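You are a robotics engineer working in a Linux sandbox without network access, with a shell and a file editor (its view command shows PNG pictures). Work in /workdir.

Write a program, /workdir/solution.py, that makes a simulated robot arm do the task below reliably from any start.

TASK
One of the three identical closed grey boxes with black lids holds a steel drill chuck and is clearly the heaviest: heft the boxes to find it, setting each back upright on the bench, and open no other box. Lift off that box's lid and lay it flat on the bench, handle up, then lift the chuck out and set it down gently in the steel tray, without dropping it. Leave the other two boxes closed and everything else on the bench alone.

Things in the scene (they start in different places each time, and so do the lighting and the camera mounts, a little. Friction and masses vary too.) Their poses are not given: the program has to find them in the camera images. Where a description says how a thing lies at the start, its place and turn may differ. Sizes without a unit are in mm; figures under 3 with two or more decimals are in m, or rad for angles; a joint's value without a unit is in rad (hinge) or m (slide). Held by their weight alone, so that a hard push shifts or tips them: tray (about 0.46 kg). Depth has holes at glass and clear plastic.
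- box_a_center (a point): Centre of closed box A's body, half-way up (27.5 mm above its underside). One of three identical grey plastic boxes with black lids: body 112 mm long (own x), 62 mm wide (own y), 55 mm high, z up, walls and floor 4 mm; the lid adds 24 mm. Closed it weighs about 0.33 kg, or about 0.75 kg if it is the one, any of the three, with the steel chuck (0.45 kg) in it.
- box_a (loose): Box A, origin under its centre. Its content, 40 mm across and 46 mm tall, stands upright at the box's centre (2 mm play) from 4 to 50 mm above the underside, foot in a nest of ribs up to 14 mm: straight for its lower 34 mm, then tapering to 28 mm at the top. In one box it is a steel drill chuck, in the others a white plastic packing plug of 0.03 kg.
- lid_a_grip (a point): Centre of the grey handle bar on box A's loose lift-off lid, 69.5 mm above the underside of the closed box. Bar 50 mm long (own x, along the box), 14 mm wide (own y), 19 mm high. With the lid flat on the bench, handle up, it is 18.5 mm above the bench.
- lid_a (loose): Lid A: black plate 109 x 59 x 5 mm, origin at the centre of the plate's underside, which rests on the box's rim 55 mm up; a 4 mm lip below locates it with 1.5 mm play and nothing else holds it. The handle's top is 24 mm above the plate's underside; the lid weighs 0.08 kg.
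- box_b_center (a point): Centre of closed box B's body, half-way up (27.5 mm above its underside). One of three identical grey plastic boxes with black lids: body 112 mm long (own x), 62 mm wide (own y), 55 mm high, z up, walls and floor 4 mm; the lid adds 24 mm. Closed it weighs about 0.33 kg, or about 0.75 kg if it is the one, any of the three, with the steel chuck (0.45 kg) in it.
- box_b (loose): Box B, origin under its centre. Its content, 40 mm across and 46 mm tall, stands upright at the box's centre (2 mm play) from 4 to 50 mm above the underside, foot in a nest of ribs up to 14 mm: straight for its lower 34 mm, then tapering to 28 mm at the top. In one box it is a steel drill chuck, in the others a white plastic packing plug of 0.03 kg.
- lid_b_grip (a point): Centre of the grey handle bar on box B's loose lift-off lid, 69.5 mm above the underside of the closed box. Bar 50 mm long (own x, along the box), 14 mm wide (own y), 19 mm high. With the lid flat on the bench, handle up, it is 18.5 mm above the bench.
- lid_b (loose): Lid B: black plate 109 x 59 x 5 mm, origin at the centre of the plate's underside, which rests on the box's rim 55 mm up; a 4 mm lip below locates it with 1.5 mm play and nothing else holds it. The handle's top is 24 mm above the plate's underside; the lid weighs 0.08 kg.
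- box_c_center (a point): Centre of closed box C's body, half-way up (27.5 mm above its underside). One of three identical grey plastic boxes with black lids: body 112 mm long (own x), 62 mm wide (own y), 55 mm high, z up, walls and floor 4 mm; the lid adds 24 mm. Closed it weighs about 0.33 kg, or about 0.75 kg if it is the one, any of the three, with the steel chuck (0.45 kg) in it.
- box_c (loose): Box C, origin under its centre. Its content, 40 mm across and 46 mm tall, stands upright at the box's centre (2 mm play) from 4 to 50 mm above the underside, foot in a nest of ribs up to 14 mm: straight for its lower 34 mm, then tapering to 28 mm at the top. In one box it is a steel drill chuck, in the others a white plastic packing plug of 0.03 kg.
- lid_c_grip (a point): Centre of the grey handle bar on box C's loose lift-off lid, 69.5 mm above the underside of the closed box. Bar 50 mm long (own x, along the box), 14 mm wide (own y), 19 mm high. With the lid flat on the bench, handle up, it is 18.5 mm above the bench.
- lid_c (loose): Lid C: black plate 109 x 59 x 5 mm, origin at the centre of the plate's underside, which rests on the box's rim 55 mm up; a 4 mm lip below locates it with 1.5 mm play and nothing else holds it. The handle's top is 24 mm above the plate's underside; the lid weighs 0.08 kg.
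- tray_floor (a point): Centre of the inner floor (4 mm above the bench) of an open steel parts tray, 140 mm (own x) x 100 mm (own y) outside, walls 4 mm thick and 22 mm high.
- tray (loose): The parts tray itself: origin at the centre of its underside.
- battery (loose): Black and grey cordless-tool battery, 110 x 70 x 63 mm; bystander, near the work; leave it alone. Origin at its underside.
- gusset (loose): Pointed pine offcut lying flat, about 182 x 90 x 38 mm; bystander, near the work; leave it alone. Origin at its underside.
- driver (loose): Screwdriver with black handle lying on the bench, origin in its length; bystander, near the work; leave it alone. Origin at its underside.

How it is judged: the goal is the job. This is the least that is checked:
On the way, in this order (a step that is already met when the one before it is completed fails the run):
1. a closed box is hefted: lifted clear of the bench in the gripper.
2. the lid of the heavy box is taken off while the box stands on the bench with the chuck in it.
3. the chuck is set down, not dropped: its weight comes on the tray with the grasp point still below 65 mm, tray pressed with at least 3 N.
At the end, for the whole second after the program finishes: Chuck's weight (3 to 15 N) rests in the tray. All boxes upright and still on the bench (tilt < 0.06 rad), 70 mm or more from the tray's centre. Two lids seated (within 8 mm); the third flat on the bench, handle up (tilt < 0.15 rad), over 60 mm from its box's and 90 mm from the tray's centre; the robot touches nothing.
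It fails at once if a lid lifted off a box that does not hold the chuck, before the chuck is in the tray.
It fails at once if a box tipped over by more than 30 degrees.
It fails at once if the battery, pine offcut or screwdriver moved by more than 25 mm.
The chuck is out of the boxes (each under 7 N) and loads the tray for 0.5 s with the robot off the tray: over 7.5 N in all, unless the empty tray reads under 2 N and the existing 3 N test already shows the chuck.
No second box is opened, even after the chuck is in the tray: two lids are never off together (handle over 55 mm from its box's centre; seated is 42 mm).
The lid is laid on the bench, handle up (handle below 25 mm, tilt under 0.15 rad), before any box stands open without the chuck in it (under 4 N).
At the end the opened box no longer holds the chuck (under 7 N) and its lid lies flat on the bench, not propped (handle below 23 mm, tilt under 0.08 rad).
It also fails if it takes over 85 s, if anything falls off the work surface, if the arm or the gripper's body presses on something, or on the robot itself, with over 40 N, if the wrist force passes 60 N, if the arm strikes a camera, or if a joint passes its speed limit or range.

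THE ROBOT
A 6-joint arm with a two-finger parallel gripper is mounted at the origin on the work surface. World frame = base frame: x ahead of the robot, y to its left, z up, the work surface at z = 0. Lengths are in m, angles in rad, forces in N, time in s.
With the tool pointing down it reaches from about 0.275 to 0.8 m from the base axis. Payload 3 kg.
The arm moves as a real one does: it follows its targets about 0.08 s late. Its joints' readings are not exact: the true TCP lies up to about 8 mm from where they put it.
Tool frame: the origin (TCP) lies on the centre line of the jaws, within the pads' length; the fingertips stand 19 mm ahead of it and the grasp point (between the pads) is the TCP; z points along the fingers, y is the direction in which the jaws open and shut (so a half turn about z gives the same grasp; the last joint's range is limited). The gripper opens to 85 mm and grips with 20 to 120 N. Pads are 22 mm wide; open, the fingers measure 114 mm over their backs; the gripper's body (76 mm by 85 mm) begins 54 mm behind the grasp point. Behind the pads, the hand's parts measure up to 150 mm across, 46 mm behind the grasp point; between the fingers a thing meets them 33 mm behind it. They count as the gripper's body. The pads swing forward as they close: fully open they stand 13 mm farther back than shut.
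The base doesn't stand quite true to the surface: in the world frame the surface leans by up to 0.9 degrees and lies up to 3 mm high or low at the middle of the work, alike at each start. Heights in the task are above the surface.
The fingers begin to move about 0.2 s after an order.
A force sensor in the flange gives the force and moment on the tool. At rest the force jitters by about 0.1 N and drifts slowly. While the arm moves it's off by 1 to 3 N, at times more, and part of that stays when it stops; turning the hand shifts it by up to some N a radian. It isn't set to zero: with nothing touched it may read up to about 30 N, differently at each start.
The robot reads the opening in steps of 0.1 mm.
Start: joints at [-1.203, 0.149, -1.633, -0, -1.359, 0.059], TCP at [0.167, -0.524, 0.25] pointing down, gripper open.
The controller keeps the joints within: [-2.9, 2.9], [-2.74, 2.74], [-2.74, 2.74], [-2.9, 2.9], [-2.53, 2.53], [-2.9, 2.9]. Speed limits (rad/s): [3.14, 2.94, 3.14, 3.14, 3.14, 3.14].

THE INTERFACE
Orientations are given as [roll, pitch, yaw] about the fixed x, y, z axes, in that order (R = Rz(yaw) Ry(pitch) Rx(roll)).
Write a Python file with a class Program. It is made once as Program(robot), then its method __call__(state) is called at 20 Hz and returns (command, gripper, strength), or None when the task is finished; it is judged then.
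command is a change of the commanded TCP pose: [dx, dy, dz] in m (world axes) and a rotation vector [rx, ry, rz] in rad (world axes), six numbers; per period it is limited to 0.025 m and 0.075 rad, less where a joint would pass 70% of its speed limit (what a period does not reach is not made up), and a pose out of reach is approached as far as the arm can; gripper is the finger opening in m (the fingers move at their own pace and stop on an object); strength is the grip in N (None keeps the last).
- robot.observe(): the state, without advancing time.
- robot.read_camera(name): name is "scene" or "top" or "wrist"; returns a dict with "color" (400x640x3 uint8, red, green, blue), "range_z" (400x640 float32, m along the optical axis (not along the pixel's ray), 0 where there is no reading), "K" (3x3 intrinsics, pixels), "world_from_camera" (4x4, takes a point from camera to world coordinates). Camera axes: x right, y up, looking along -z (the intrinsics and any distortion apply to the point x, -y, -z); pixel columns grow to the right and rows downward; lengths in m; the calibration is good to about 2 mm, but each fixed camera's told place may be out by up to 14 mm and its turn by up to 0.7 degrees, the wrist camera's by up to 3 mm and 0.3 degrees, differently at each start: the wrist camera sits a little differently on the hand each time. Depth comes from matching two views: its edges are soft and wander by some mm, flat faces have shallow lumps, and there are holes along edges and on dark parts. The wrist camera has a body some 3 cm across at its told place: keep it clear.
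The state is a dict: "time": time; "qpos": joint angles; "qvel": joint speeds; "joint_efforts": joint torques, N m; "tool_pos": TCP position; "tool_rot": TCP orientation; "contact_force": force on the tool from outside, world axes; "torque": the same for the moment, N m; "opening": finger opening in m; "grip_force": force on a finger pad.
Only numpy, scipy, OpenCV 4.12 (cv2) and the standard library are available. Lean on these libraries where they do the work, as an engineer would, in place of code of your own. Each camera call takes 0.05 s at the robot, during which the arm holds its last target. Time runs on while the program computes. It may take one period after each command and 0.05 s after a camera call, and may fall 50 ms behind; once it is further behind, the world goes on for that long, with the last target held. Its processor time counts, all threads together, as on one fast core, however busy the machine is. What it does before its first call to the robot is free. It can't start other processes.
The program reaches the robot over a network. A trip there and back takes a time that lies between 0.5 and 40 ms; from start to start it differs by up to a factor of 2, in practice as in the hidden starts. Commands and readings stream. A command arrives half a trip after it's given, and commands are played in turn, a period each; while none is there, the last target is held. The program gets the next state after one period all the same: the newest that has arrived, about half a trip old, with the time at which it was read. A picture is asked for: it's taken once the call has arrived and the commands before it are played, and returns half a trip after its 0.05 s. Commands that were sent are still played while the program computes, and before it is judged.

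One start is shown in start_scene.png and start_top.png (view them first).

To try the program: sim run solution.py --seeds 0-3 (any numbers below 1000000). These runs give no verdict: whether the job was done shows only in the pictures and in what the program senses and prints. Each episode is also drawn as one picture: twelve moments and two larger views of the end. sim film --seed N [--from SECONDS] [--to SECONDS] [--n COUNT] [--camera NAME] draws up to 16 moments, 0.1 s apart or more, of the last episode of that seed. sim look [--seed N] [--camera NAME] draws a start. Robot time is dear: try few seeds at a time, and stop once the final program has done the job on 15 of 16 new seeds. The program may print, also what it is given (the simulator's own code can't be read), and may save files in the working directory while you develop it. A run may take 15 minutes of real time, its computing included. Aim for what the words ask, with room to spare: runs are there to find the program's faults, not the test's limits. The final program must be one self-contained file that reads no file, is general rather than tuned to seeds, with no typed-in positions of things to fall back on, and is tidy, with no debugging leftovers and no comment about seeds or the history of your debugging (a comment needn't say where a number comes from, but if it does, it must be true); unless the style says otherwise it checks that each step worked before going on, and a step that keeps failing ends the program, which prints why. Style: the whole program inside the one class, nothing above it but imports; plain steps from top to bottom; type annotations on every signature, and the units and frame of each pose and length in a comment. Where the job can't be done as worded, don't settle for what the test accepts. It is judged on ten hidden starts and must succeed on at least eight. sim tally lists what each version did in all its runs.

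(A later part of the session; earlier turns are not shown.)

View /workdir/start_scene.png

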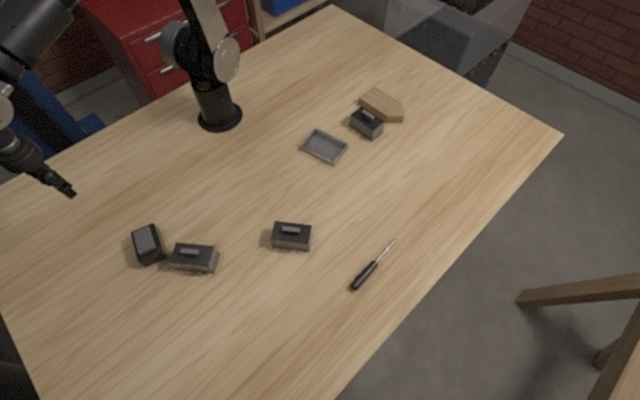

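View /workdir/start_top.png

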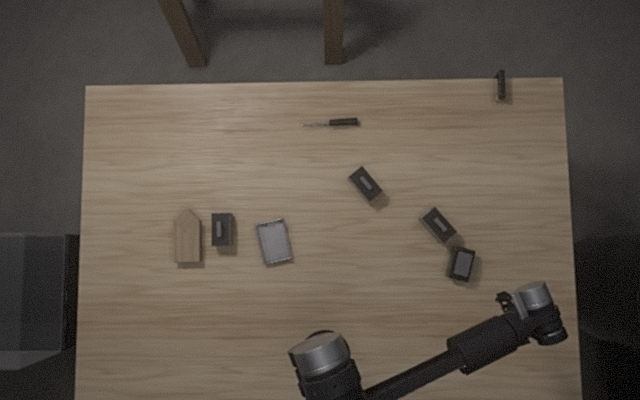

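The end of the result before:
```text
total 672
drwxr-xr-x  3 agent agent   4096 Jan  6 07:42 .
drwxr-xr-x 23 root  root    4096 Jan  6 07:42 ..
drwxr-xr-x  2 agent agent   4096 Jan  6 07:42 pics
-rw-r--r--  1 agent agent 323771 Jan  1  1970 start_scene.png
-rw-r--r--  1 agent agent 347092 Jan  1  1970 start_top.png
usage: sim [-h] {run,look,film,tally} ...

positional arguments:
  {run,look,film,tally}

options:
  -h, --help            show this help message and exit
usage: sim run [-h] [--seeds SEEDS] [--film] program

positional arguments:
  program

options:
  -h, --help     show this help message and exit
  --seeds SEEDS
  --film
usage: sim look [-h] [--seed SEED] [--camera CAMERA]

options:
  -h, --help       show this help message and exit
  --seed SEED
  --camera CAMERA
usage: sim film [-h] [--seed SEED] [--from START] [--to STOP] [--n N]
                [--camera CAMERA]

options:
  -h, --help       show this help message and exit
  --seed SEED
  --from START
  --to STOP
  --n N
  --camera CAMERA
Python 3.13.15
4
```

```bash
cd /workdir; for s in 1 2 3 4 5 6; do sim look --seed $s --camera top; done; sim look --seed 1 --camera wrist; ls pics; sim tally; python3 -c "import scipy,numpy,cv2;print(scipy.__version__,numpy.__version__,cv2.__version__)"; python3 -c "import matplotlib"
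```

```text
picture: /workdir/pics/look_1.png
picture: /workdir/pics/look_2.png
picture: /workdir/pics/look_3.png
picture: /workdir/pics/look_4.png
picture: /workdir/pics/look_5.png
picture: /workdir/pics/look_6.png
picture: /workdir/pics/look_7.png
look_1.png
look_2.png
look_3.png
look_4.png
look_5.png
look_6.png
look_7.png
no runs yet
1.16.1 2.3.5 4.12.0
Traceback (most recent call last):
  File "<string>", line 1, in <module>
    import matplotlib
ModuleNotFoundError: No module named 'matplotlib'
```

```bash
cd /workdir; python3 -c "
import cv2,numpy as np
im=[cv2.imread(f'pics/look_{i}.png') for i in range(1,7)]
print(im[0].shape)
cv2.imwrite('m.png',np.vstack([np.hstack(im[i:i+2]) for i in (0,2,4)]))"
```

View /workdir/m.png

View /workdir/pics/look_7.png

```text
(400, 640, 3)
```

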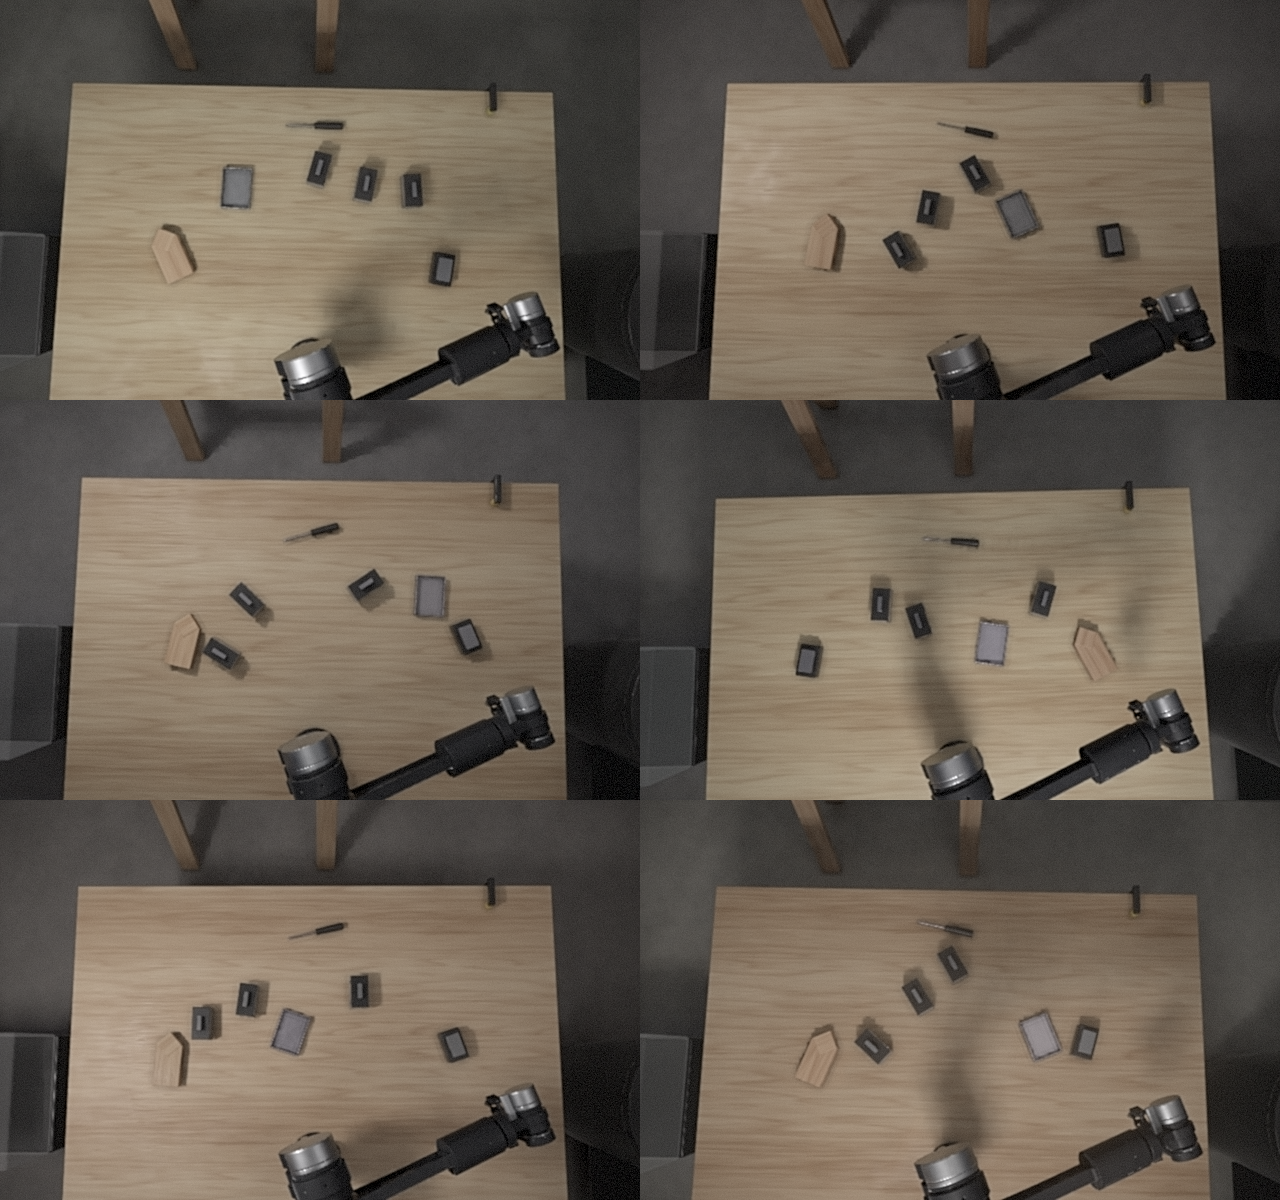

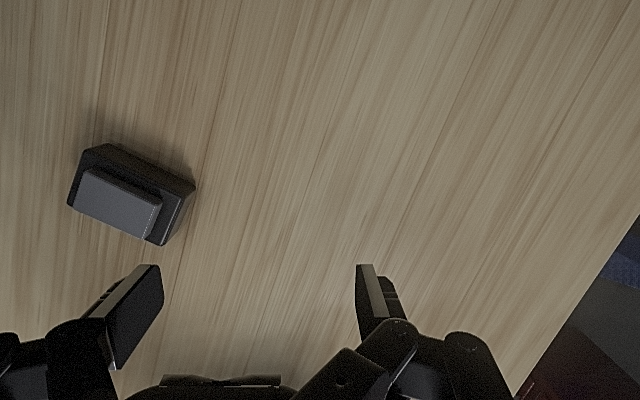

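```bash
cd /workdir; mkdir -p data; cat > probe.py <<'E'
import pickle, os, numpy as np
class Program:
    def __init__(s, robot): s.r=robot
    def __call__(s, st):
        d={n:s.r.read_camera(n) for n in ('top','scene','wrist')}; d['top2']=s.r.read_camera('top'); d['st']=st
        n=len(os.listdir('/workdir/data'))
        name='/workdir/data/start_%d.pkl'%int(abs(d['top']['world_from_camera'][0,3]*1e7+st['contact_force'][0]*1e4)%100000)
        pickle.dump(d,open(name,'wb')); print(name); print(st)
        for n in ('top','scene','wrist'): print(n,d[n]['K'].round(1).tolist(),d[n]['world_from_camera'].round(4).tolist())
        return None
E
time sim run probe.py --seeds 1-6; ls data
```

```text
seed 1: ran (1.64 s)
  peaks (forces smoothed over 0.04 s; joint_speed as a share of its limit): {'wrist_N': 0.02, 'joint_speed': 0.0}
  printed:
    /workdir/data/start_72784.pkl
    {'time': 0.0, 'qpos': array([-1.20309502e+00,  1.49610307e-01, -1.63354311e+00,  7.33644735e-05,
           -1.35949790e+00,  5.89047112e-02]), 'qvel': array([-0.00026455,  0.00023211, -0.00125617, -0.00016608,  0.00151843,
            0.00112782]), 'joint_efforts': array([ -0.05953401, -25.25593658,  20.19257   ,  -0.71579741,
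             0.02878505,   0.02540343]), 'tool_pos': array([ 0.16710871, -0.52376089,  0.24974847]), 'tool_rot': array([-3.14158339e+00,  1.06104169e-03, -1.26201515e+00]), 'contact_force': array([ 1.09901621, -7.80246917, -3.43608174]), 'torque': array([0.02296413, 0.00077264, 0.01664456]), 'grip_force': 0.0, 'opening': 0.08536200000000001}
    top [[489.0, 0.0, 320.0], [0.0, 489.0, 194.2], [0.0, 0.0, 1.0]] [[0.0146, 0.994, -0.1084, 0.3762], [-0.9999, 0.0145, -0.0016, -0.006], [-0.0, 0.1084, 0.9941, 1.6669], [0.0, 0.0, 0.0, 1.0]]
    scene [[338.3, 0.0, 318.9], [0.0, 338.3, 198.1], [0.0, 0.0, 1.0]] [[0.7375, -0.5833, 0.3403, 0.9209], [0.6754, 0.6371, -0.3715, -0.3935], [-0.0001, 0.5038, 0.8638, 0.9296], [0.0, 0.0, 0.0, 1.0]]
    wrist [[335.7, 0.0, 313.4], [0.0, 335.7, 195.7], [0.0, 0.0, 1.0]] [[-0.9527, 0.2876, 0.0979, 0.1706], [-0.3039, -0.9023, -0.3058, -0.6095], [0.0004, -0.3211, 0.947, 0.3733], [0.0, 0.0, 0.0, 1.0]]
seed 2: ran (1.63 s)
  peaks (forces smoothed over 0.04 s; joint_speed as a share of its limit): {'wrist_N': 0.02, 'joint_speed': 0.0}
  printed:
    /workdir/data/start_7236.pkl
    {'time': 0.0, 'qpos': array([-1.20308225e+00,  1.49610632e-01, -1.63353700e+00,  8.19222854e-05,
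           -1.35950822e+00,  5.89123217e-02]), 'qvel': array([-0.00043311, -0.00061184,  0.0007577 ,  0.00037788,  0.00086345,
           -0.00104556]), 'joint_efforts': array([-6.53467731e-02, -2.52799626e+01,  2.01780146e+01, -7.20388579e-01,
            1.13877420e-03, -1.96125324e-02]), 'tool_pos': array([ 0.16711748, -0.52375719,  0.24975088]), 'tool_rot': array([-3.14157531e+00,  1.06607085e-03, -1.26201179e+00]), 'contact_force': array([ -0.32417474,  -2.79209062, -11.47417068]), 'torque': array([ 0.06262427, -0.17265101,  0.04125982]), 'grip_force': 0.0, 'opening': 0.08536200000000001}
    top [[489.0, 0.0, 320.0], [0.0, 489.0, 194.2], [0.0, 0.0, 1.0]] [[0.001, 0.9942, -0.1072, 0.381], [-0.9994, -0.0028, -0.0358, -0.0386], [-0.0359, 0.1072, 0.9936, 1.6766], [0.0, 0.0, 0.0, 1.0]]
    scene [[338.3, 0.0, 318.9], [0.0, 338.3, 198.1], [0.0, 0.0, 1.0]] [[0.7328, -0.5839, 0.3494, 0.9032], [0.6802, 0.6147, -0.3994, -0.3838], [0.0184, 0.5304, 0.8476, 0.9236], [0.0, 0.0, 0.0, 1.0]]
    wrist [[335.7, 0.0, 313.4], [0.0, 335.7, 195.7], [0.0, 0.0, 1.0]] [[-0.9527, 0.2876, 0.0979, 0.1706], [-0.3039, -0.9023, -0.3058, -0.6095], [0.0004, -0.3211, 0.947, 0.3733], [0.0, 0.0, 0.0, 1.0]]
seed 3: ran (1.6 s)
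  peaks (forces smoothed over 0.04 s; joint_speed as a share of its limit): {'wrist_N': 0.02, 'joint_speed': 0.0}
  printed:
    /workdir/data/start_29565.pkl
    {'time': 0.0, 'qpos': array([-1.20309145e+00,  1.49608925e-01, -1.63354648e+00,  8.08442517e-05,
           -1.35948513e+00,  5.88997129e-02]), 'qvel': array([-6.55721972e-04,  6.69202575e-04,  4.60481493e-05,  6.46955020e-04,
           -2.22636642e-04, -7.28124551e-04]), 'joint_efforts': array([-8.81595768e-02, -2.53203288e+01,  2.01718741e+01, -6.89809440e-01,
            1.40008359e-02, -3.88747587e-03]), 'tool_pos': array([ 0.1671135 , -0.52376177,  0.2497472 ]), 'tool_rot': array([-3.14157545e+00,  1.05071496e-03, -1.26200815e+00]), 'contact_force': array([3.82100491, 0.13783392, 0.65606285]), 'torque': array([-0.00907357, -0.04885666,  0.03524837]), 'grip_force': 0.0, 'opening': 0.08536200000000001}
    top [[489.0, 0.0, 320.0], [0.0, 489.0, 194.2], [0.0, 0.0, 1.0]] [[0.0152, 0.997, -0.0762, 0.4091], [-0.9998, 0.0144, -0.0106, -0.042], [-0.0095, 0.0764, 0.997, 1.7077], [0.0, 0.0, 0.0, 1.0]]
    scene [[338.3, 0.0, 318.9], [0.0, 338.3, 198.1], [0.0, 0.0, 1.0]] [[0.7097, -0.6033, 0.3639, 0.9228], [0.7045, 0.6052, -0.3707, -0.3822], [0.0034, 0.5195, 0.8545, 0.9248], [0.0, 0.0, 0.0, 1.0]]
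    wrist [[335.7, 0.0, 313.4], [0.0, 335.7, 195.7], [0.0, 0.0, 1.0]] [[-0.9527, 0.2876, 0.0979, 0.1706], [-0.3039, -0.9023, -0.3058, -0.6095], [0.0004, -0.3211, 0.947, 0.3733], [0.0, 0.0, 0.0, 1.0]]
seed 4: ran (1.66 s)
  peaks (forces smoothed over 0.04 s; joint_speed as a share of its limit): {'wrist_N': 0.02, 'joint_speed': 0.0}
  printed:
    /workdir/data/start_48993.pkl
    {'time': 0.0, 'qpos': array([-1.20309278e+00,  1.49610707e-01, -1.63353968e+00,  8.84505942e-05,
           -1.35949592e+00,  5.88990662e-02]), 'qvel': array([-0.00015347,  0.00031391, -0.00048636, -0.0007132 , -0.00057949,
            0.00026991]), 'joint_efforts': array([-7.01002117e-02, -2.53011107e+01,  2.01717520e+01, -7.09579675e-01,
           -2.32370777e-02, -1.48941168e-02]), 'tool_pos': array([ 0.16711466, -0.52376061,  0.2497492 ]), 'tool_rot': array([-3.14156836e+00,  1.05691685e-03, -1.26201043e+00]), 'contact_force': array([-9.68335857, -0.94925807, -2.84896462]), 'torque': array([-0.04780963,  0.26488137,  0.08557326]), 'grip_force': 0.0, 'opening': 0.08536200000000001}
    top [[489.0, 0.0, 320.0], [0.0, 489.0, 194.2], [0.0, 0.0, 1.0]] [[-0.0325, 0.994, -0.1043, 0.3946], [-0.9993, -0.0341, -0.013, -0.0366], [-0.0165, 0.1038, 0.9945, 1.6867], [0.0, 0.0, 0.0, 1.0]]
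    scene [[338.3, 0.0, 318.9], [0.0, 338.3, 198.1], [0.0, 0.0, 1.0]] [[0.658, -0.6271, 0.4169, 0.9455], [0.7529, 0.5393, -0.3771, -0.394], [0.0117, 0.562, 0.827, 0.9257], [0.0, 0.0, 0.0, 1.0]]
    wrist [[335.7, 0.0, 313.4], [0.0, 335.7, 195.7], [0.0, 0.0, 1.0]] [[-0.9527, 0.2876, 0.0979, 0.1706], [-0.3039, -0.9023, -0.3058, -0.6095], [0.0004, -0.3211, 0.947, 0.3733], [0.0, 0.0, 0.0, 1.0]]
seed 5: ran (1.66 s)
  peaks (forces smoothed over 0.04 s; joint_speed as a share of its limit): {'wrist_N': 0.02, 'joint_speed': 0.0}
  printed:
    /workdir/data/start_59739.pkl
    {'time': 0.0, 'qpos': array([-1.20309074e+00,  1.49600648e-01, -1.63354215e+00,  6.63780476e-05,
           -1.35949411e+00,  5.88871468e-02]), 'qvel': array([ 3.61565807e-04,  1.42040766e-03, -7.60885634e-04, -1.31629151e-03,
            4.61000833e-04, -7.28781985e-05]), 'joint_efforts': array([-6.74041487e-02, -2.53510663e+01,  2.01444515e+01, -6.97016909e-01,
           -3.05525889e-02,  1.27108775e-02]), 'tool_pos': array([ 0.16710974, -0.5237627 ,  0.24975459]), 'tool_rot': array([-3.14158934e+00,  1.04626864e-03, -1.26199184e+00]), 'contact_force': array([ 1.69144444, -9.30795572, -1.86646823]), 'torque': array([-0.63990266, -0.0617479 , -0.27968852]), 'grip_force': 0.0, 'opening': 0.08536200000000001}
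    top [[489.0, 0.0, 320.0], [0.0, 489.0, 194.2], [0.0, 0.0, 1.0]] [[-0.0123, 0.9949, -0.1, 0.3843], [-0.9999, -0.013, -0.0066, -0.03], [-0.0079, 0.0999, 0.995, 1.6969], [0.0, 0.0, 0.0, 1.0]]
    scene [[338.3, 0.0, 318.9], [0.0, 338.3, 198.1], [0.0, 0.0, 1.0]] [[0.6988, -0.6056, 0.3806, 0.9493], [0.7153, 0.5921, -0.3712, -0.3903], [-0.0006, 0.5317, 0.847, 0.93], [0.0, 0.0, 0.0, 1.0]]
    wrist [[335.7, 0.0, 313.4], [0.0, 335.7, 195.7], [0.0, 0.0, 1.0]] [[-0.9527, 0.2876, 0.0979, 0.1706], [-0.3039, -0.9023, -0.3058, -0.6095], [0.0004, -0.3211, 0.947, 0.3733], [0.0, 0.0, 0.0, 1.0]]
seed 6: ran (1.66 s)
  peaks (forces smoothed over 0.04 s; joint_speed as a share of its limit): {'wrist_N': 0.02, 'joint_speed': 0.0}
  printed:
    /workdir/data/start_84312.pkl
    {'time': 0.0, 'qpos': array([-1.20310536e+00,  1.49599090e-01, -1.63354249e+00,  7.67746111e-05,
           -1.35951137e+00,  5.89106843e-02]), 'qvel': array([-7.36478162e-04,  1.15924373e-03, -2.29897929e-06, -8.19925579e-04,
           -3.88651575e-04,  3.70758444e-04]), 'joint_efforts': array([-7.85758055e-02, -2.53039876e+01,  2.01762112e+01, -6.84036881e-01,
            2.72242734e-02,  1.22092943e-02]), 'tool_pos': array([ 0.16710299, -0.52375904,  0.24975477]), 'tool_rot': array([-3.14158016e+00,  1.06287804e-03, -1.26203218e+00]), 'contact_force': array([-4.02404831, 10.68198656,  1.16355271]), 'torque': array([ 0.32791388,  0.15146027, -0.30699814]), 'grip_force': 0.0, 'opening': 0.08536200000000001}
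    top [[489.0, 0.0, 320.0], [0.0, 489.0, 194.2], [0.0, 0.0, 1.0]] [[0.0216, 0.9923, -0.1219, 0.3725], [-0.9998, 0.0218, 0.0002, -0.0227], [0.0029, 0.1218, 0.9925, 1.6694], [0.0, 0.0, 0.0, 1.0]]
    scene [[338.3, 0.0, 318.9], [0.0, 338.3, 198.1], [0.0, 0.0, 1.0]] [[0.6682, -0.6382, 0.3823, 0.9373], [0.7437, 0.56, -0.3651, -0.382], [0.0189, 0.5283, 0.8488, 0.9407], [0.0, 0.0, 0.0, 1.0]]
    wrist [[335.7, 0.0, 313.4], [0.0, 335.7, 195.7], [0.0, 0.0, 1.0]] [[-0.9527, 0.2876, 0.0979, 0.1706], [-0.3039, -0.9023, -0.3058, -0.6095], [0.0004, -0.3211, 0.947, 0.3733], [0.0, 0.0, 0.0, 1.0]]
6 run
start_29565.pkl
start_48993.pkl
start_59739.pkl
start_7236.pkl
start_72784.pkl
start_84312.pkl

real	0m6.464s
user	0m0.024s
sys	0m0.009s
```

```bash
cd /workdir; cat > v.py <<'E'
import pickle,glob,cv2,numpy as np
def cloud(c):
    K=c['K'];z=c['range_z'];v,u=np.indices(z.shape)
    p=np.stack([(u-K[0,2])/K[0,0]*z,-(v-K[1,2])/K[1,1]*z,-z],-1);T=c['world_from_camera']
    return p@T[:3,:3].T+T[:3,3]
def hm(c,lo=-.02,hi=.09):
    P=cloud(c);h=cv2.applyColorMap(np.clip((P[...,2]-lo)/(hi-lo)*255,0,255).astype('uint8'),cv2.COLORMAP_TURBO);h[c['range_z']==0]=0;return h
if __name__=='__main__':
  rows=[]
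  for f in ['72784','29565']:
    d=pickle.load(open(f'data/start_{f}.pkl','rb'))
    c=d['top'];rows.append(np.hstack([cv2.resize(x[100:320,130:510],None,fx=2,fy=2,interpolation=0) for x in (hm(c),c['color'][...,::-1])]))
  rows.append(np.hstack([cv2.resize(hm(d[n]),(760,475)) for n in('scene','wrist')]))
  cv2.imwrite('m.png',np.vstack(rows))
E
python3 v.py
```

View /workdir/m.png

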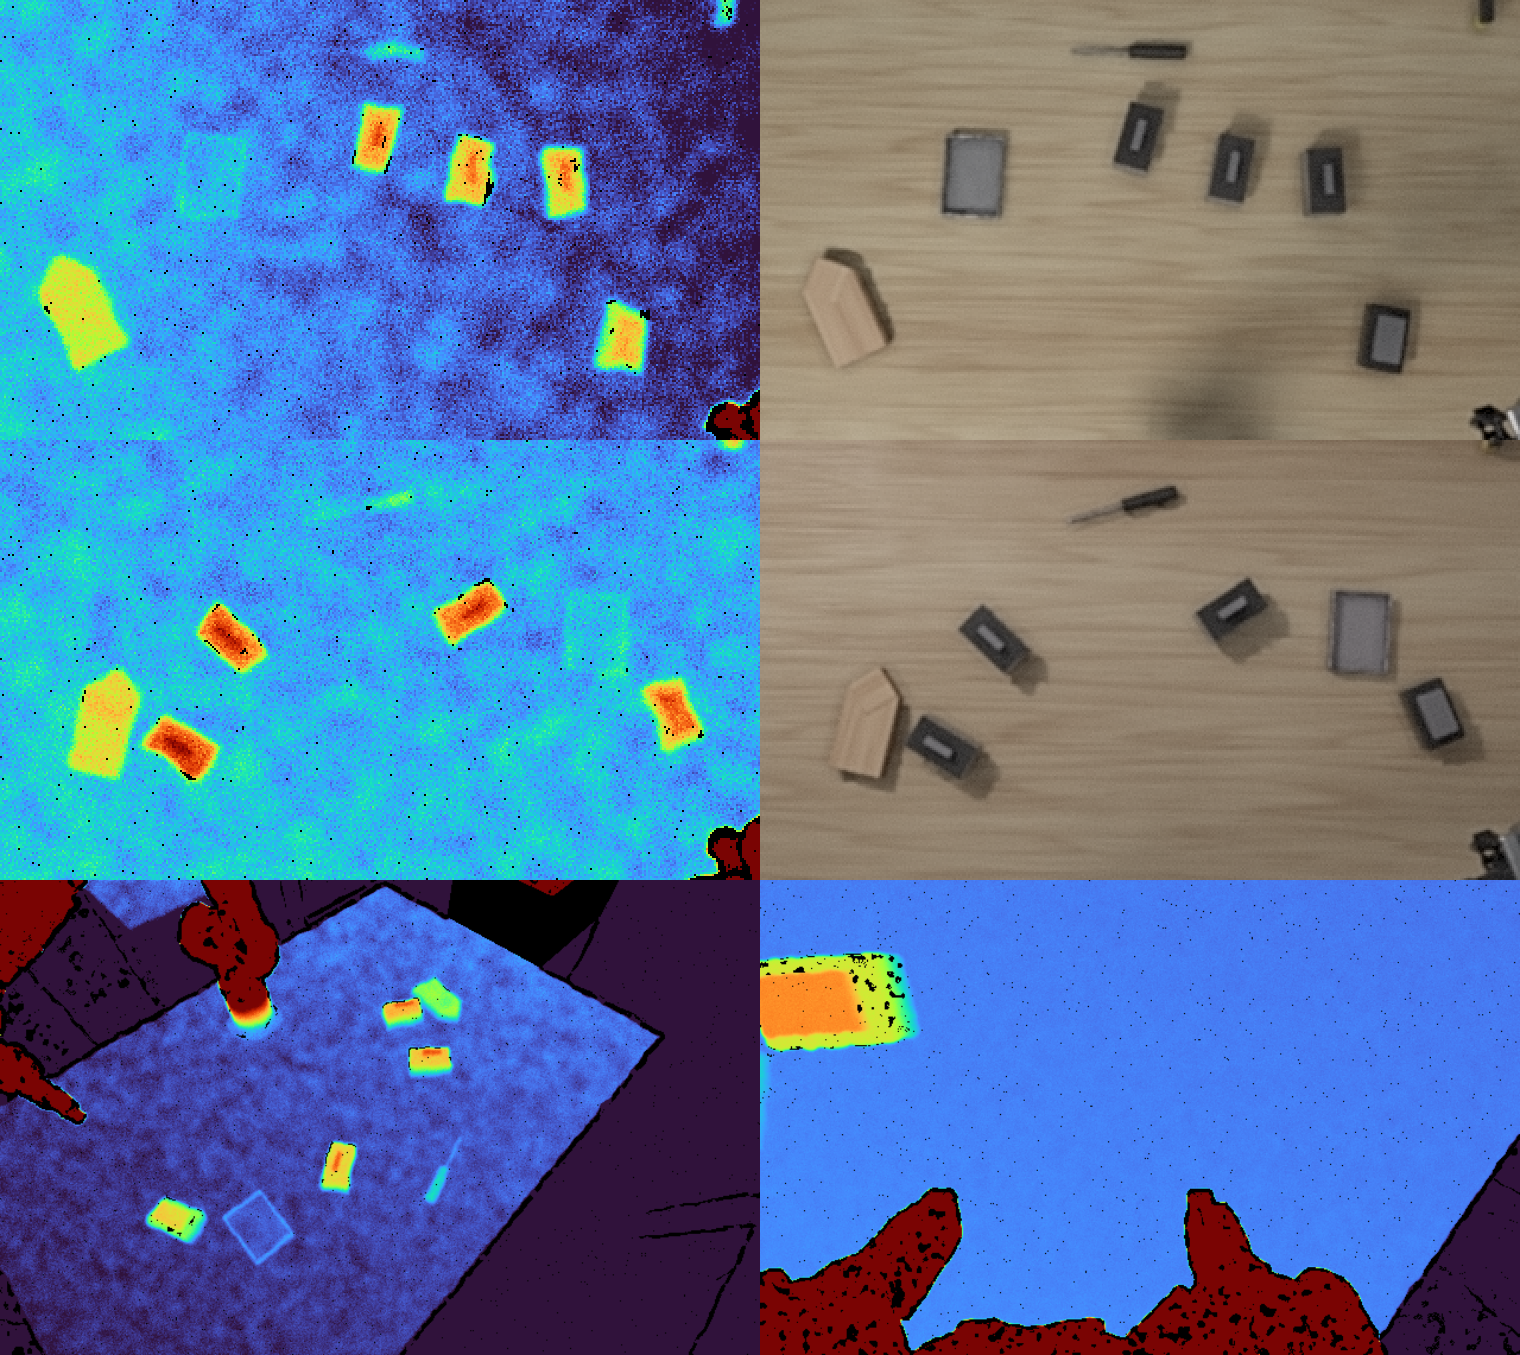

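```bash
cd /workdir; cat > t.py <<'E'
import pickle,glob,cv2,numpy as np,time
from v import cloud
def plane(P,ok):
    p=P[::4,::4][ok[::4,::4]];A=np.c_[p[:,:2],np.ones(len(p))];c=np.array([0,0,np.median(p[:,2])])
    for tol in (.03,.015,.008,.005):
        m=abs(A@c-p[:,2])<tol;c=np.linalg.lstsq(A[m],p[m,2],rcond=None)[0]
    return c
def ortho(c,img,X,Y,Z):
    T=c['world_from_camera'];K=c['K'];p=(np.stack([X,Y,Z],-1)-T[:3,3])@T[:3,:3]
    return cv2.remap(img,(K[0,2]-K[0,0]*p[...,0]/p[...,2]).astype('f4'),(K[1,2]+K[1,1]*p[...,1]/p[...,2]).astype('f4'),cv2.INTER_LINEAR)
rows=[]
for f in sorted(glob.glob('data/start*')):
    c=pickle.load(open(f,'rb'))['top'];P=cloud(c);pl=plane(P,(c['range_z']>0)&(abs(P[...,2])<.05));print(pl)
    H=(P[...,2]-P[...,0]*pl[0]-P[...,1]*pl[1]-pl[2]).astype('f4');H[c['range_z']==0]=0
    X,Y=np.meshgrid(np.arange(.1,.9,.003),np.arange(-.7,.7,.003));Z=X*pl[0]+Y*pl[1]+pl[2]
    col=cv2.GaussianBlur(c['color'].astype('f4'),(0,0),1);ch=(col[...,0]-col[...,2])/(col.sum(-1)+15)
    o=ortho(c,ch,X,Y,Z);print(np.median(o))
    rows.append(np.vstack([np.clip(o/np.median(o)*150+50,0,255),np.clip(ortho(c,H,X,Y,Z+.06)*3000,0,255),ortho(c,c['color'][...,1],X,Y,Z+.06)]))
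cv2.imwrite('m.png',np.hstack(rows))
E
python3 t.py; for s in $(seq 10 33); do sim look --seed $s --camera top >/dev/null; done; python3 -c "
import cv2,numpy as np
im=[cv2.imread(f'pics/look_{i}.png')[90:320,130:510] for i in range(8,32)]
cv2.imwrite('m2.png',np.vstack([np.hstack(im[i:i+4]) for i in range(0,24,4)]))"
```

View /workdir/m.png

View /workdir/m2.png

```text
[-0.0083381   0.00316614  0.01037119]
0.09069361
[-0.00764271  0.01444513 -0.010812  ]
0.090217
[-0.00467216  0.01171066  0.00038708]
0.094660714
[-0.00153844  0.01528263  0.01083954]
0.09711384
[-0.0062011   0.02216584 -0.00153957]
0.089638434
[-0.00137794  0.00443548  0.00552183]
0.0992486
[ WARN:0@0.184] global loadsave.cpp:1063 imwrite_ Unsupported depth image for selected encoder is fallbacked to CV_8U.
```

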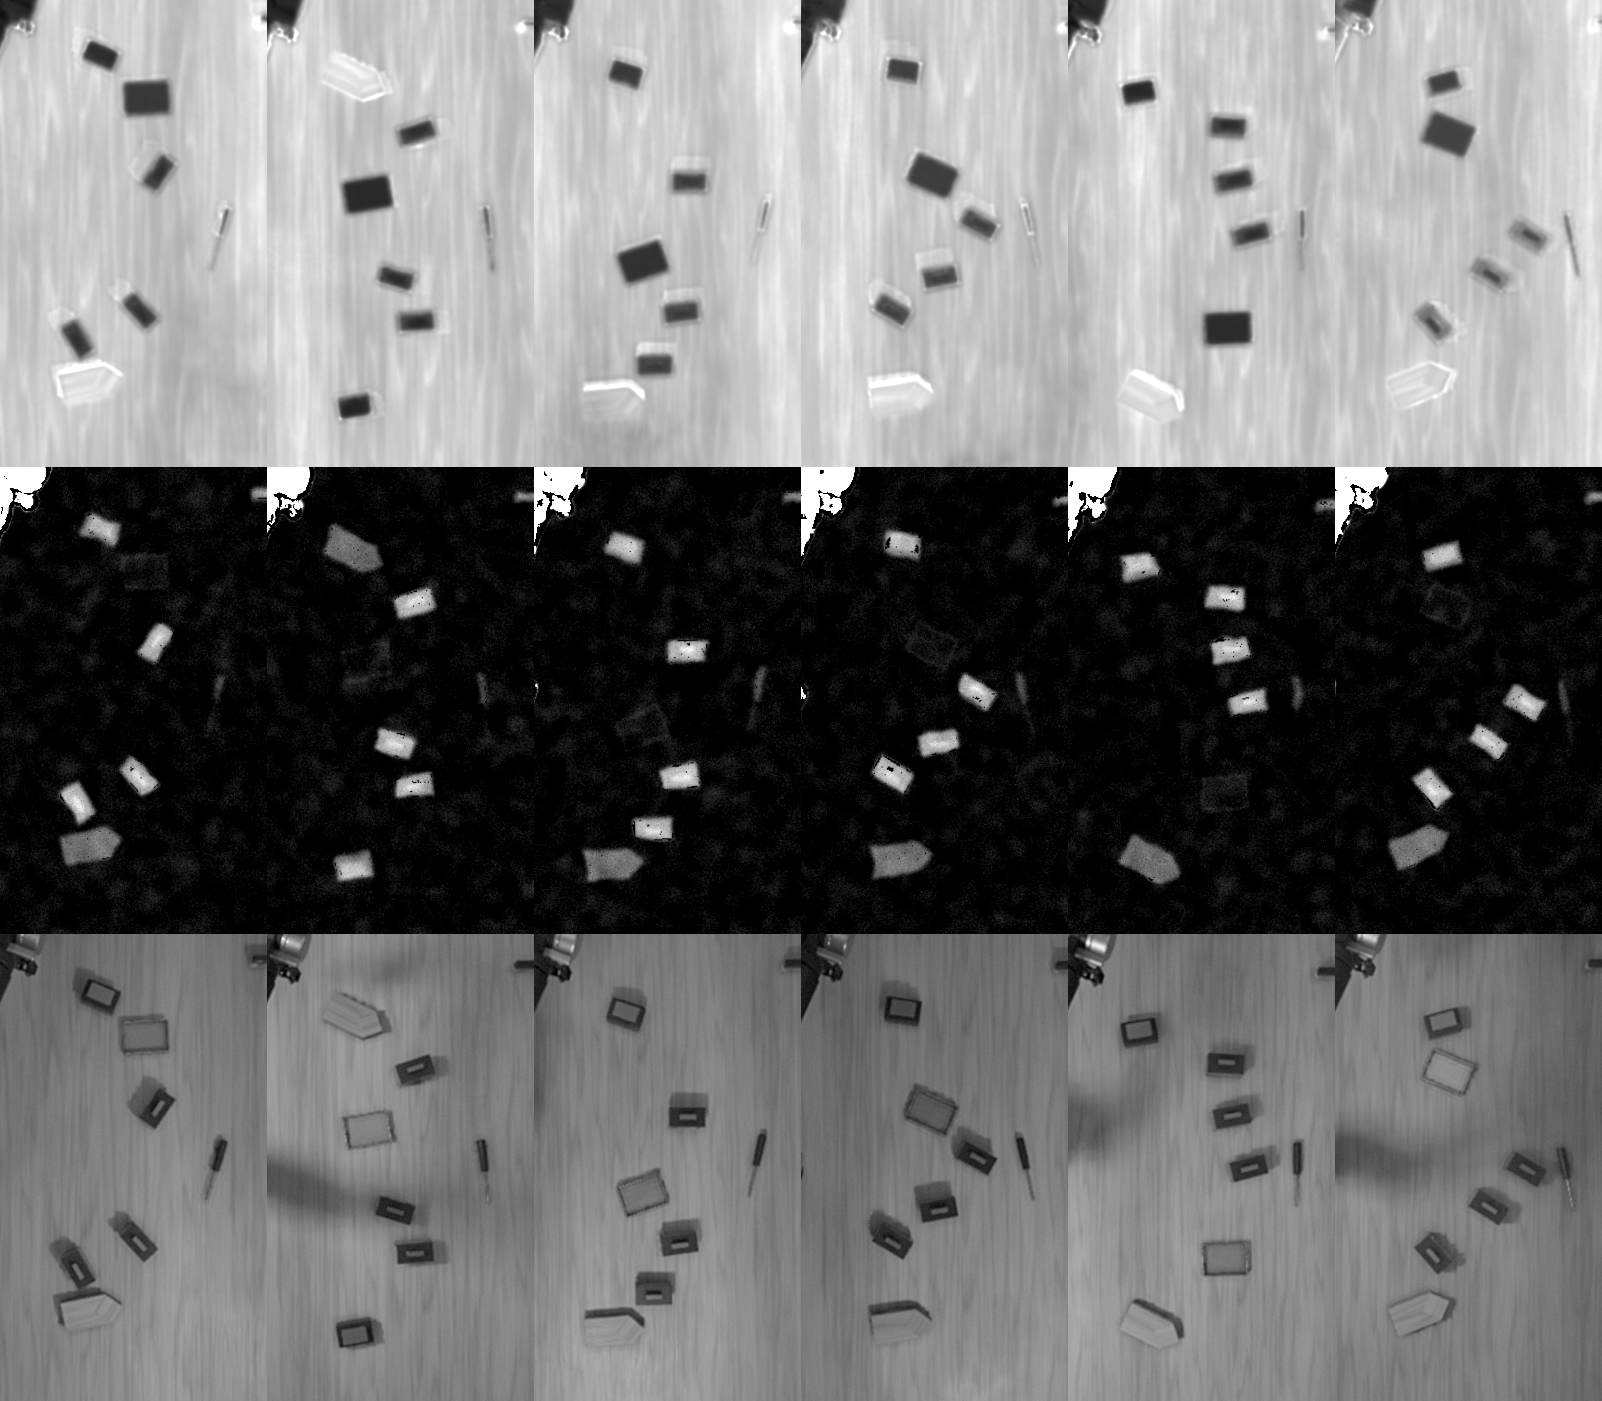

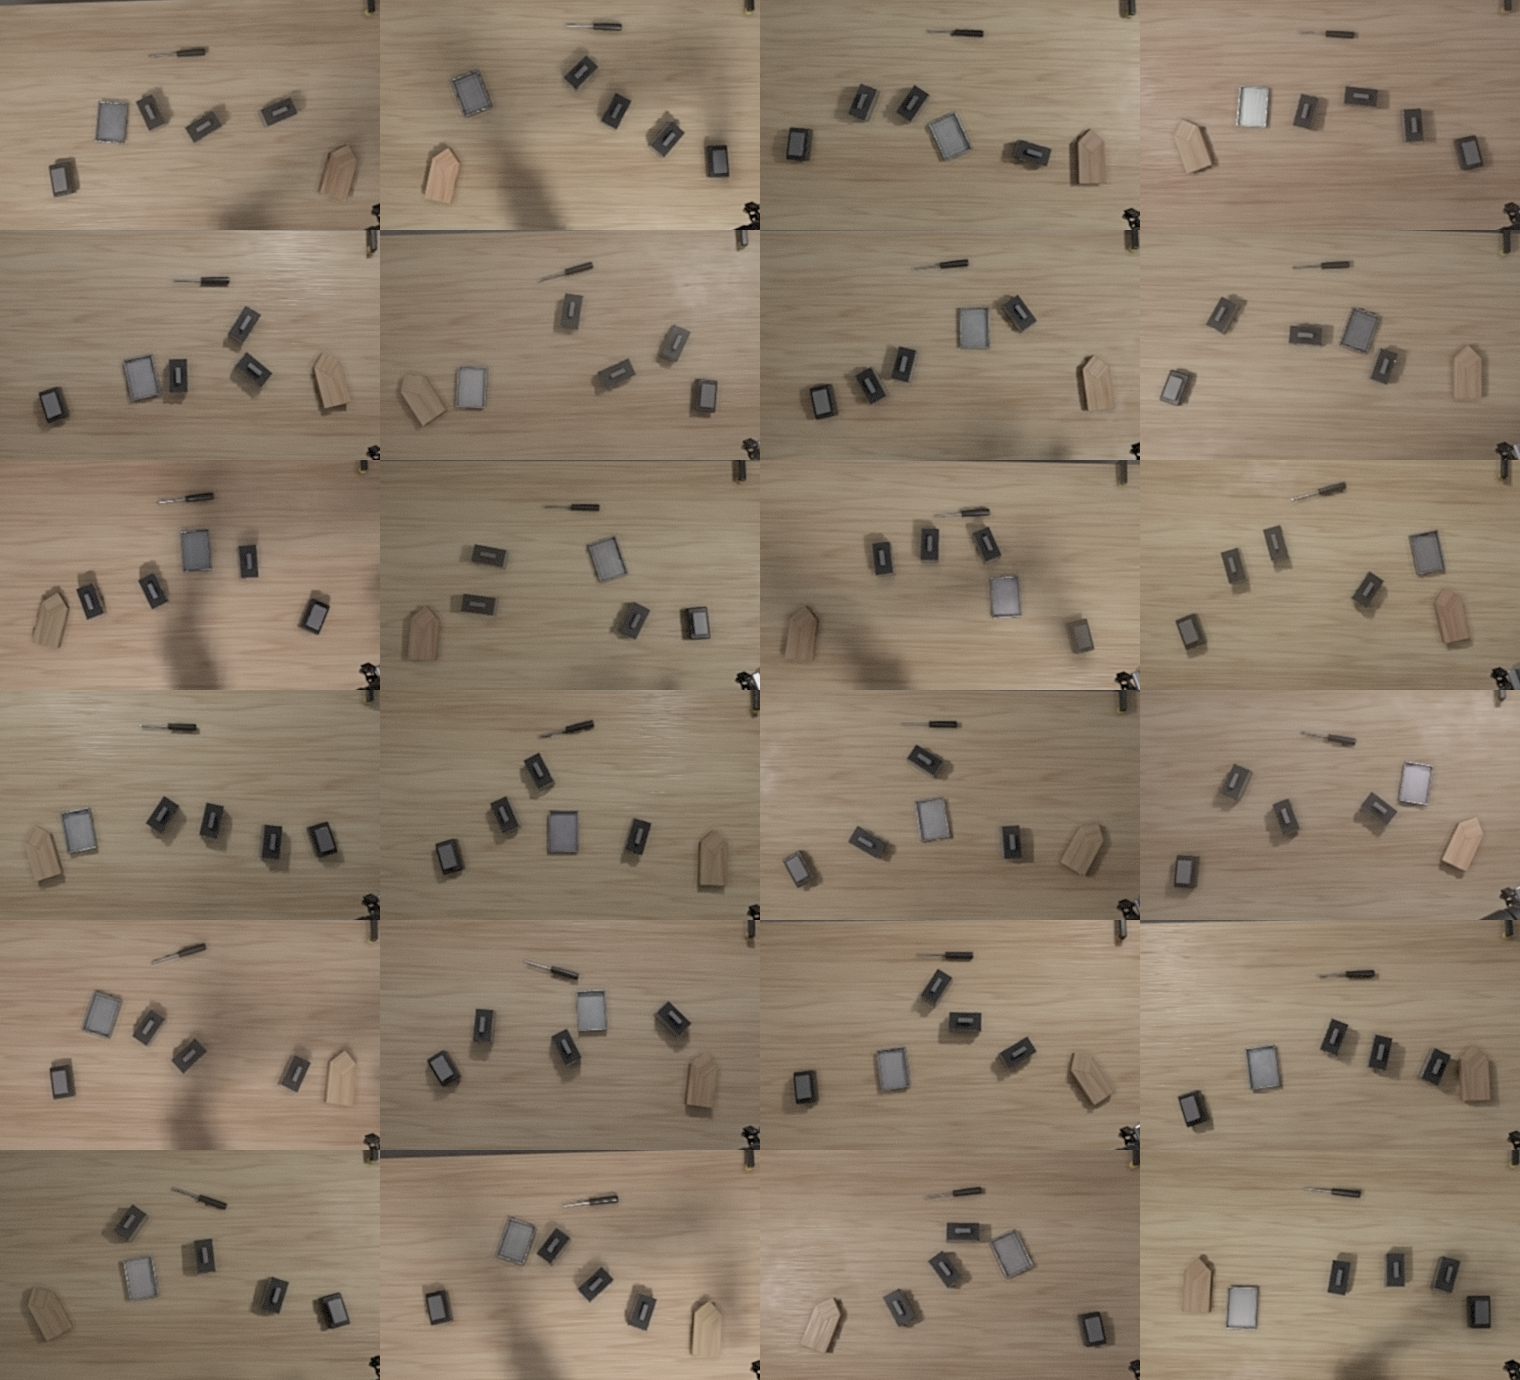

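```bash
cd /workdir; cat > probe2.py <<'E'
import pickle, cv2, numpy as np
from scipy.spatial.transform import Rotation
class Program:
    def __init__(s, robot): s.r=robot; s.g=s.run()
    def __call__(s, st):
        s.st=st
        return next(s.g,None)
    def move(s,p,yaw):
        a=np.array([np.hypot(*s.p[:2]),np.arctan2(s.p[1],s.p[0]),s.p[2],s.yaw]);b=np.array([np.hypot(*p[:2]),np.arctan2(p[1],p[0]),p[2],yaw])
        d=b-a;L=np.linalg.norm([d[0],d[1]*max(a[0],b[0]),d[2]])
        T=max(1.57*L/.47,1.57*abs(d[3])/1.4,np.sqrt(4.93*L/1.5),.15);n=int(np.ceil(T*20))
        for i in range(1,n+1):
            r,az,z,y=a+d*(1-np.cos(np.pi*i/n))/2;q=np.array([r*np.cos(az),r*np.sin(az),z])
            yield (np.r_[q-s.p,0,0,y-s.yaw],.085,None); s.p=q;s.yaw=y
        for i in range(8):
            print(i,((s.st['tool_pos']-s.p)*1e3).round(2),s.st['contact_force'].round(2))
            yield (np.zeros(6),.085,None)
    def run(s):
        s.p=s.st['tool_pos'].copy();s.yaw=s.st['tool_rot'][2]
        c=s.r.read_camera('top');K=c['K'];z=c['range_z'];v,u=np.indices(z.shape);T=c['world_from_camera']
        P=np.stack([(u-K[0,2])/K[0,0]*z,-(v-K[1,2])/K[1,1]*z,-z],-1)@T[:3,:3].T+T[:3,3]
        ok=(z>0)&(P[...,0]>.2)&(P[...,0]<.8)&(abs(P[...,1])<.55)
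        p=P[ok&(abs(P[...,2])<.03)];pl=np.linalg.lstsq(np.c_[p[:,:2],np.ones(len(p))],p[:,2])[0]
        H=P[...,2]-P[...,:2]@pl[:2]-pl[2]
        col=cv2.GaussianBlur(c['color'].astype('f4'),(0,0),1);ch=(col[...,0]-col[...,2])/(col.sum(-1)+15)
        L=[]
        for m,mn in ((ok&(H>.048)&(H<.1),300),(ok&(ch<.04)&(H<.03),800)):
            n,l,stt,_=cv2.connectedComponentsWithStats(m.astype('u1'))
            for i in range(1,n):
                if stt[i,4]>mn:
                    q=P[l==i][:,:2];w,V=np.linalg.eigh(np.cov(q.T));L.append((*q.mean(0),np.arctan2(V[1,1],V[0,1]),mn))
        L.sort(key=lambda t:t[1]);out=[]
        for x,y,a,mn in L:
            az=np.arctan2(y,x);a=az+(a-az+np.pi/2)%np.pi-np.pi/2
            yield from s.move(np.array([x-.02*np.cos(a),y-.02*np.sin(a),.15]),a)
            out.append((s.r.read_camera('wrist'),s.st,(x,y,a,mn)));print(s.st['time'],x,y,a,s.st['qpos'].round(2))
        pickle.dump(out,open('/workdir/data/w_%d.pkl'%int(L[0][0]*1e4),'wb'))
E
sim run probe2.py --seeds 15 ; sim run probe2.py --seeds 3 | grep -v '^    [0-7] \['; python3 -c "
from v import *
rows=[]
for f in glob.glob('data/w_*'):
    o=pickle.load(open(f,'rb'))
    rows+= [np.hstack([c['color'][40:340,130:450,::-1] for c,_,_ in o]),np.hstack([hm(c)[40:340,130:450] for c,_,_ in o])]
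cv2.imwrite('m.png',np.vstack(rows))"
```

View /workdir/m.png

```text
seed 15: ran (9.75 s)
  peaks (forces smoothed over 0.04 s; joint_speed as a share of its limit): {'wrist_N': 1.57, 'joint_speed': 0.49}
  printed:
    0 [-3.27 -4.26  6.22] [-3.37 -1.8   3.32]
    1 [-1.24 -2.83  4.73] [-3.83 -1.83  2.82]
    2 [-0.27 -1.97  3.65] [-3.87 -1.9   3.62]
    3 [-0.08 -1.52  2.95] [-3.43 -2.15  4.64]
    4 [-0.16 -1.31  2.5 ] [-3.55 -1.93  4.24]
    5 [-0.24 -1.18  2.15] [-3.69 -2.34  4.21]
    6 [-0.25 -1.07  1.84] [-3.91 -2.16  4.16]
    7 [-0.23 -0.93  1.57] [-3.81 -1.88  4.29]
    1.7667 0.3545153222904685 -0.44905691845239215 -0.12175325456522579 [-0.87  0.25 -1.72  0.   -1.17 -0.75]
    0 [-8.31 -5.07 -3.69] [-2.54 -0.32  4.03]
    1 [-3.35 -0.75 -3.84] [-2.54 -0.88  3.81]
    2 [-1.09  1.38 -3.84] [-3.19 -1.01  3.27]
    3 [-0.73  1.74 -3.38] [-3.19 -1.75  3.92]
    4 [-0.72  1.73 -2.92] [-3.16 -1.45  3.55]
    5 [-0.54  1.63 -2.46] [-3.29 -1.57  3.59]
    6 [-0.27  1.47 -2.  ] [-3.24 -1.72  4.  ]
    7 [-0.03  1.31 -1.56] [-2.99 -2.    4.07]
    3.1 0.5314110244950624 -0.3517100665397489 -0.5084833520163907 [-0.53  0.4  -1.54  0.   -1.2  -0.03]
    0 [ 4.41 -8.33  1.62] [-3.08 -1.72  3.81]
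    1 [ 1.73 -4.18  1.93] [-2.8  -0.99  3.46]
    2 [ 0.54 -2.21  2.17] [-2.64 -0.89  3.42]
    3 [ 0.48 -1.69  2.11] [-2.69 -1.63  3.9 ]
    4 [ 0.95 -1.75  2.03] [-2.17 -1.81  3.86]
    5 [ 1.13 -1.78  1.85] [-2.34 -1.83  3.89]
    6 [ 0.91 -1.63  1.49] [-2.47 -2.17  4.15]
    7 [ 0.58 -1.39  1.03] [-2.28 -1.88  4.33]
    4.5333 0.43294294702047526 -0.1492205612493095 -1.1664342205166933 [-0.23 -0.04 -2.04  0.   -1.14  0.94]
    0 [-3.49 -3.67  1.59] [-3.75 -2.02  3.96]
    1 [-0.97 -0.98  1.41] [-3.26 -1.84  3.66]
    2 [-0.03  0.22  1.2 ] [-3.47 -2.35  3.66]
    3 [-0.07  0.34  1.  ] [-3.58 -2.33  3.56]
    4 [-0.33  0.35  0.95] [-3.89 -1.97  3.63]
    5 [-0.51  0.34  0.93] [-3.86 -1.98  3.78]
    6 [-0.57  0.33  1.02] [-3.88 -2.35  3.76]
    7 [-0.34  0.35  1.21] [-3.86 -2.02  4.18]
    6.2167 0.6457402324898008 -0.008758968446153065 -0.13918111649339182 [ 0.04  0.42 -1.51  0.   -1.21  0.18]
    0 [ 3.38 -2.21 -0.14] [-4.18 -2.44  3.37]
    1 [ 0.83 -0.59  0.02] [-4.31 -1.31  3.94]
    2 [-0.29  0.1   0.23] [-4.27 -1.79  3.97]
    3 [-0.39  0.17  0.4 ] [-3.38 -2.39  3.85]
    4 [-0.32  0.26  0.46] [-3.51 -2.23  3.98]
    5 [-0.27  0.3   0.47] [-3.46 -2.09  3.98]
    6 [-0.27  0.32  0.44] [-3.49 -2.36  3.92]
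    7 [-0.31  0.27  0.42] [-3.58 -2.16  4.01]
    8.35 0.3997794922296224 0.3418425804921386 -0.04606826845733969 [ 0.8   0.13 -1.86  0.   -1.15  0.84]
seed 15 drawn, picture: /workdir/pics/film_7_15.png
1 run
seed 3: ran (10.45 s)
  peaks (forces smoothed over 0.04 s; joint_speed as a share of its limit): {'wrist_N': 1.4, 'joint_speed': 0.61}
  printed:
    2.4667 0.4066800054231595 -0.5158770722178155 0.49503860136148603 [-0.88  0.49 -1.42  0.   -1.24 -1.38]
    3.7417 0.5382083598626312 -0.4054051077908501 -0.03572683705228963 [-0.61  0.5  -1.4   0.   -1.24 -0.58]
    5.2667 0.5673886947943265 -0.17661804495888458 -0.9657106617073035 [-0.23  0.3  -1.66  0.   -1.18  0.74]
    7.7417 0.5169778889374984 0.23000018165980715 0.8140370713991651 [ 0.46  0.22 -1.76  0.   -1.16 -0.35]
    9.0667 0.3311510225553972 0.30326850395727795 1.0151868570025937 [ 0.8  -0.08 -2.08  0.   -1.14 -0.21]
seed 3 drawn, picture: /workdir/pics/film_8_3.png
1 run
```

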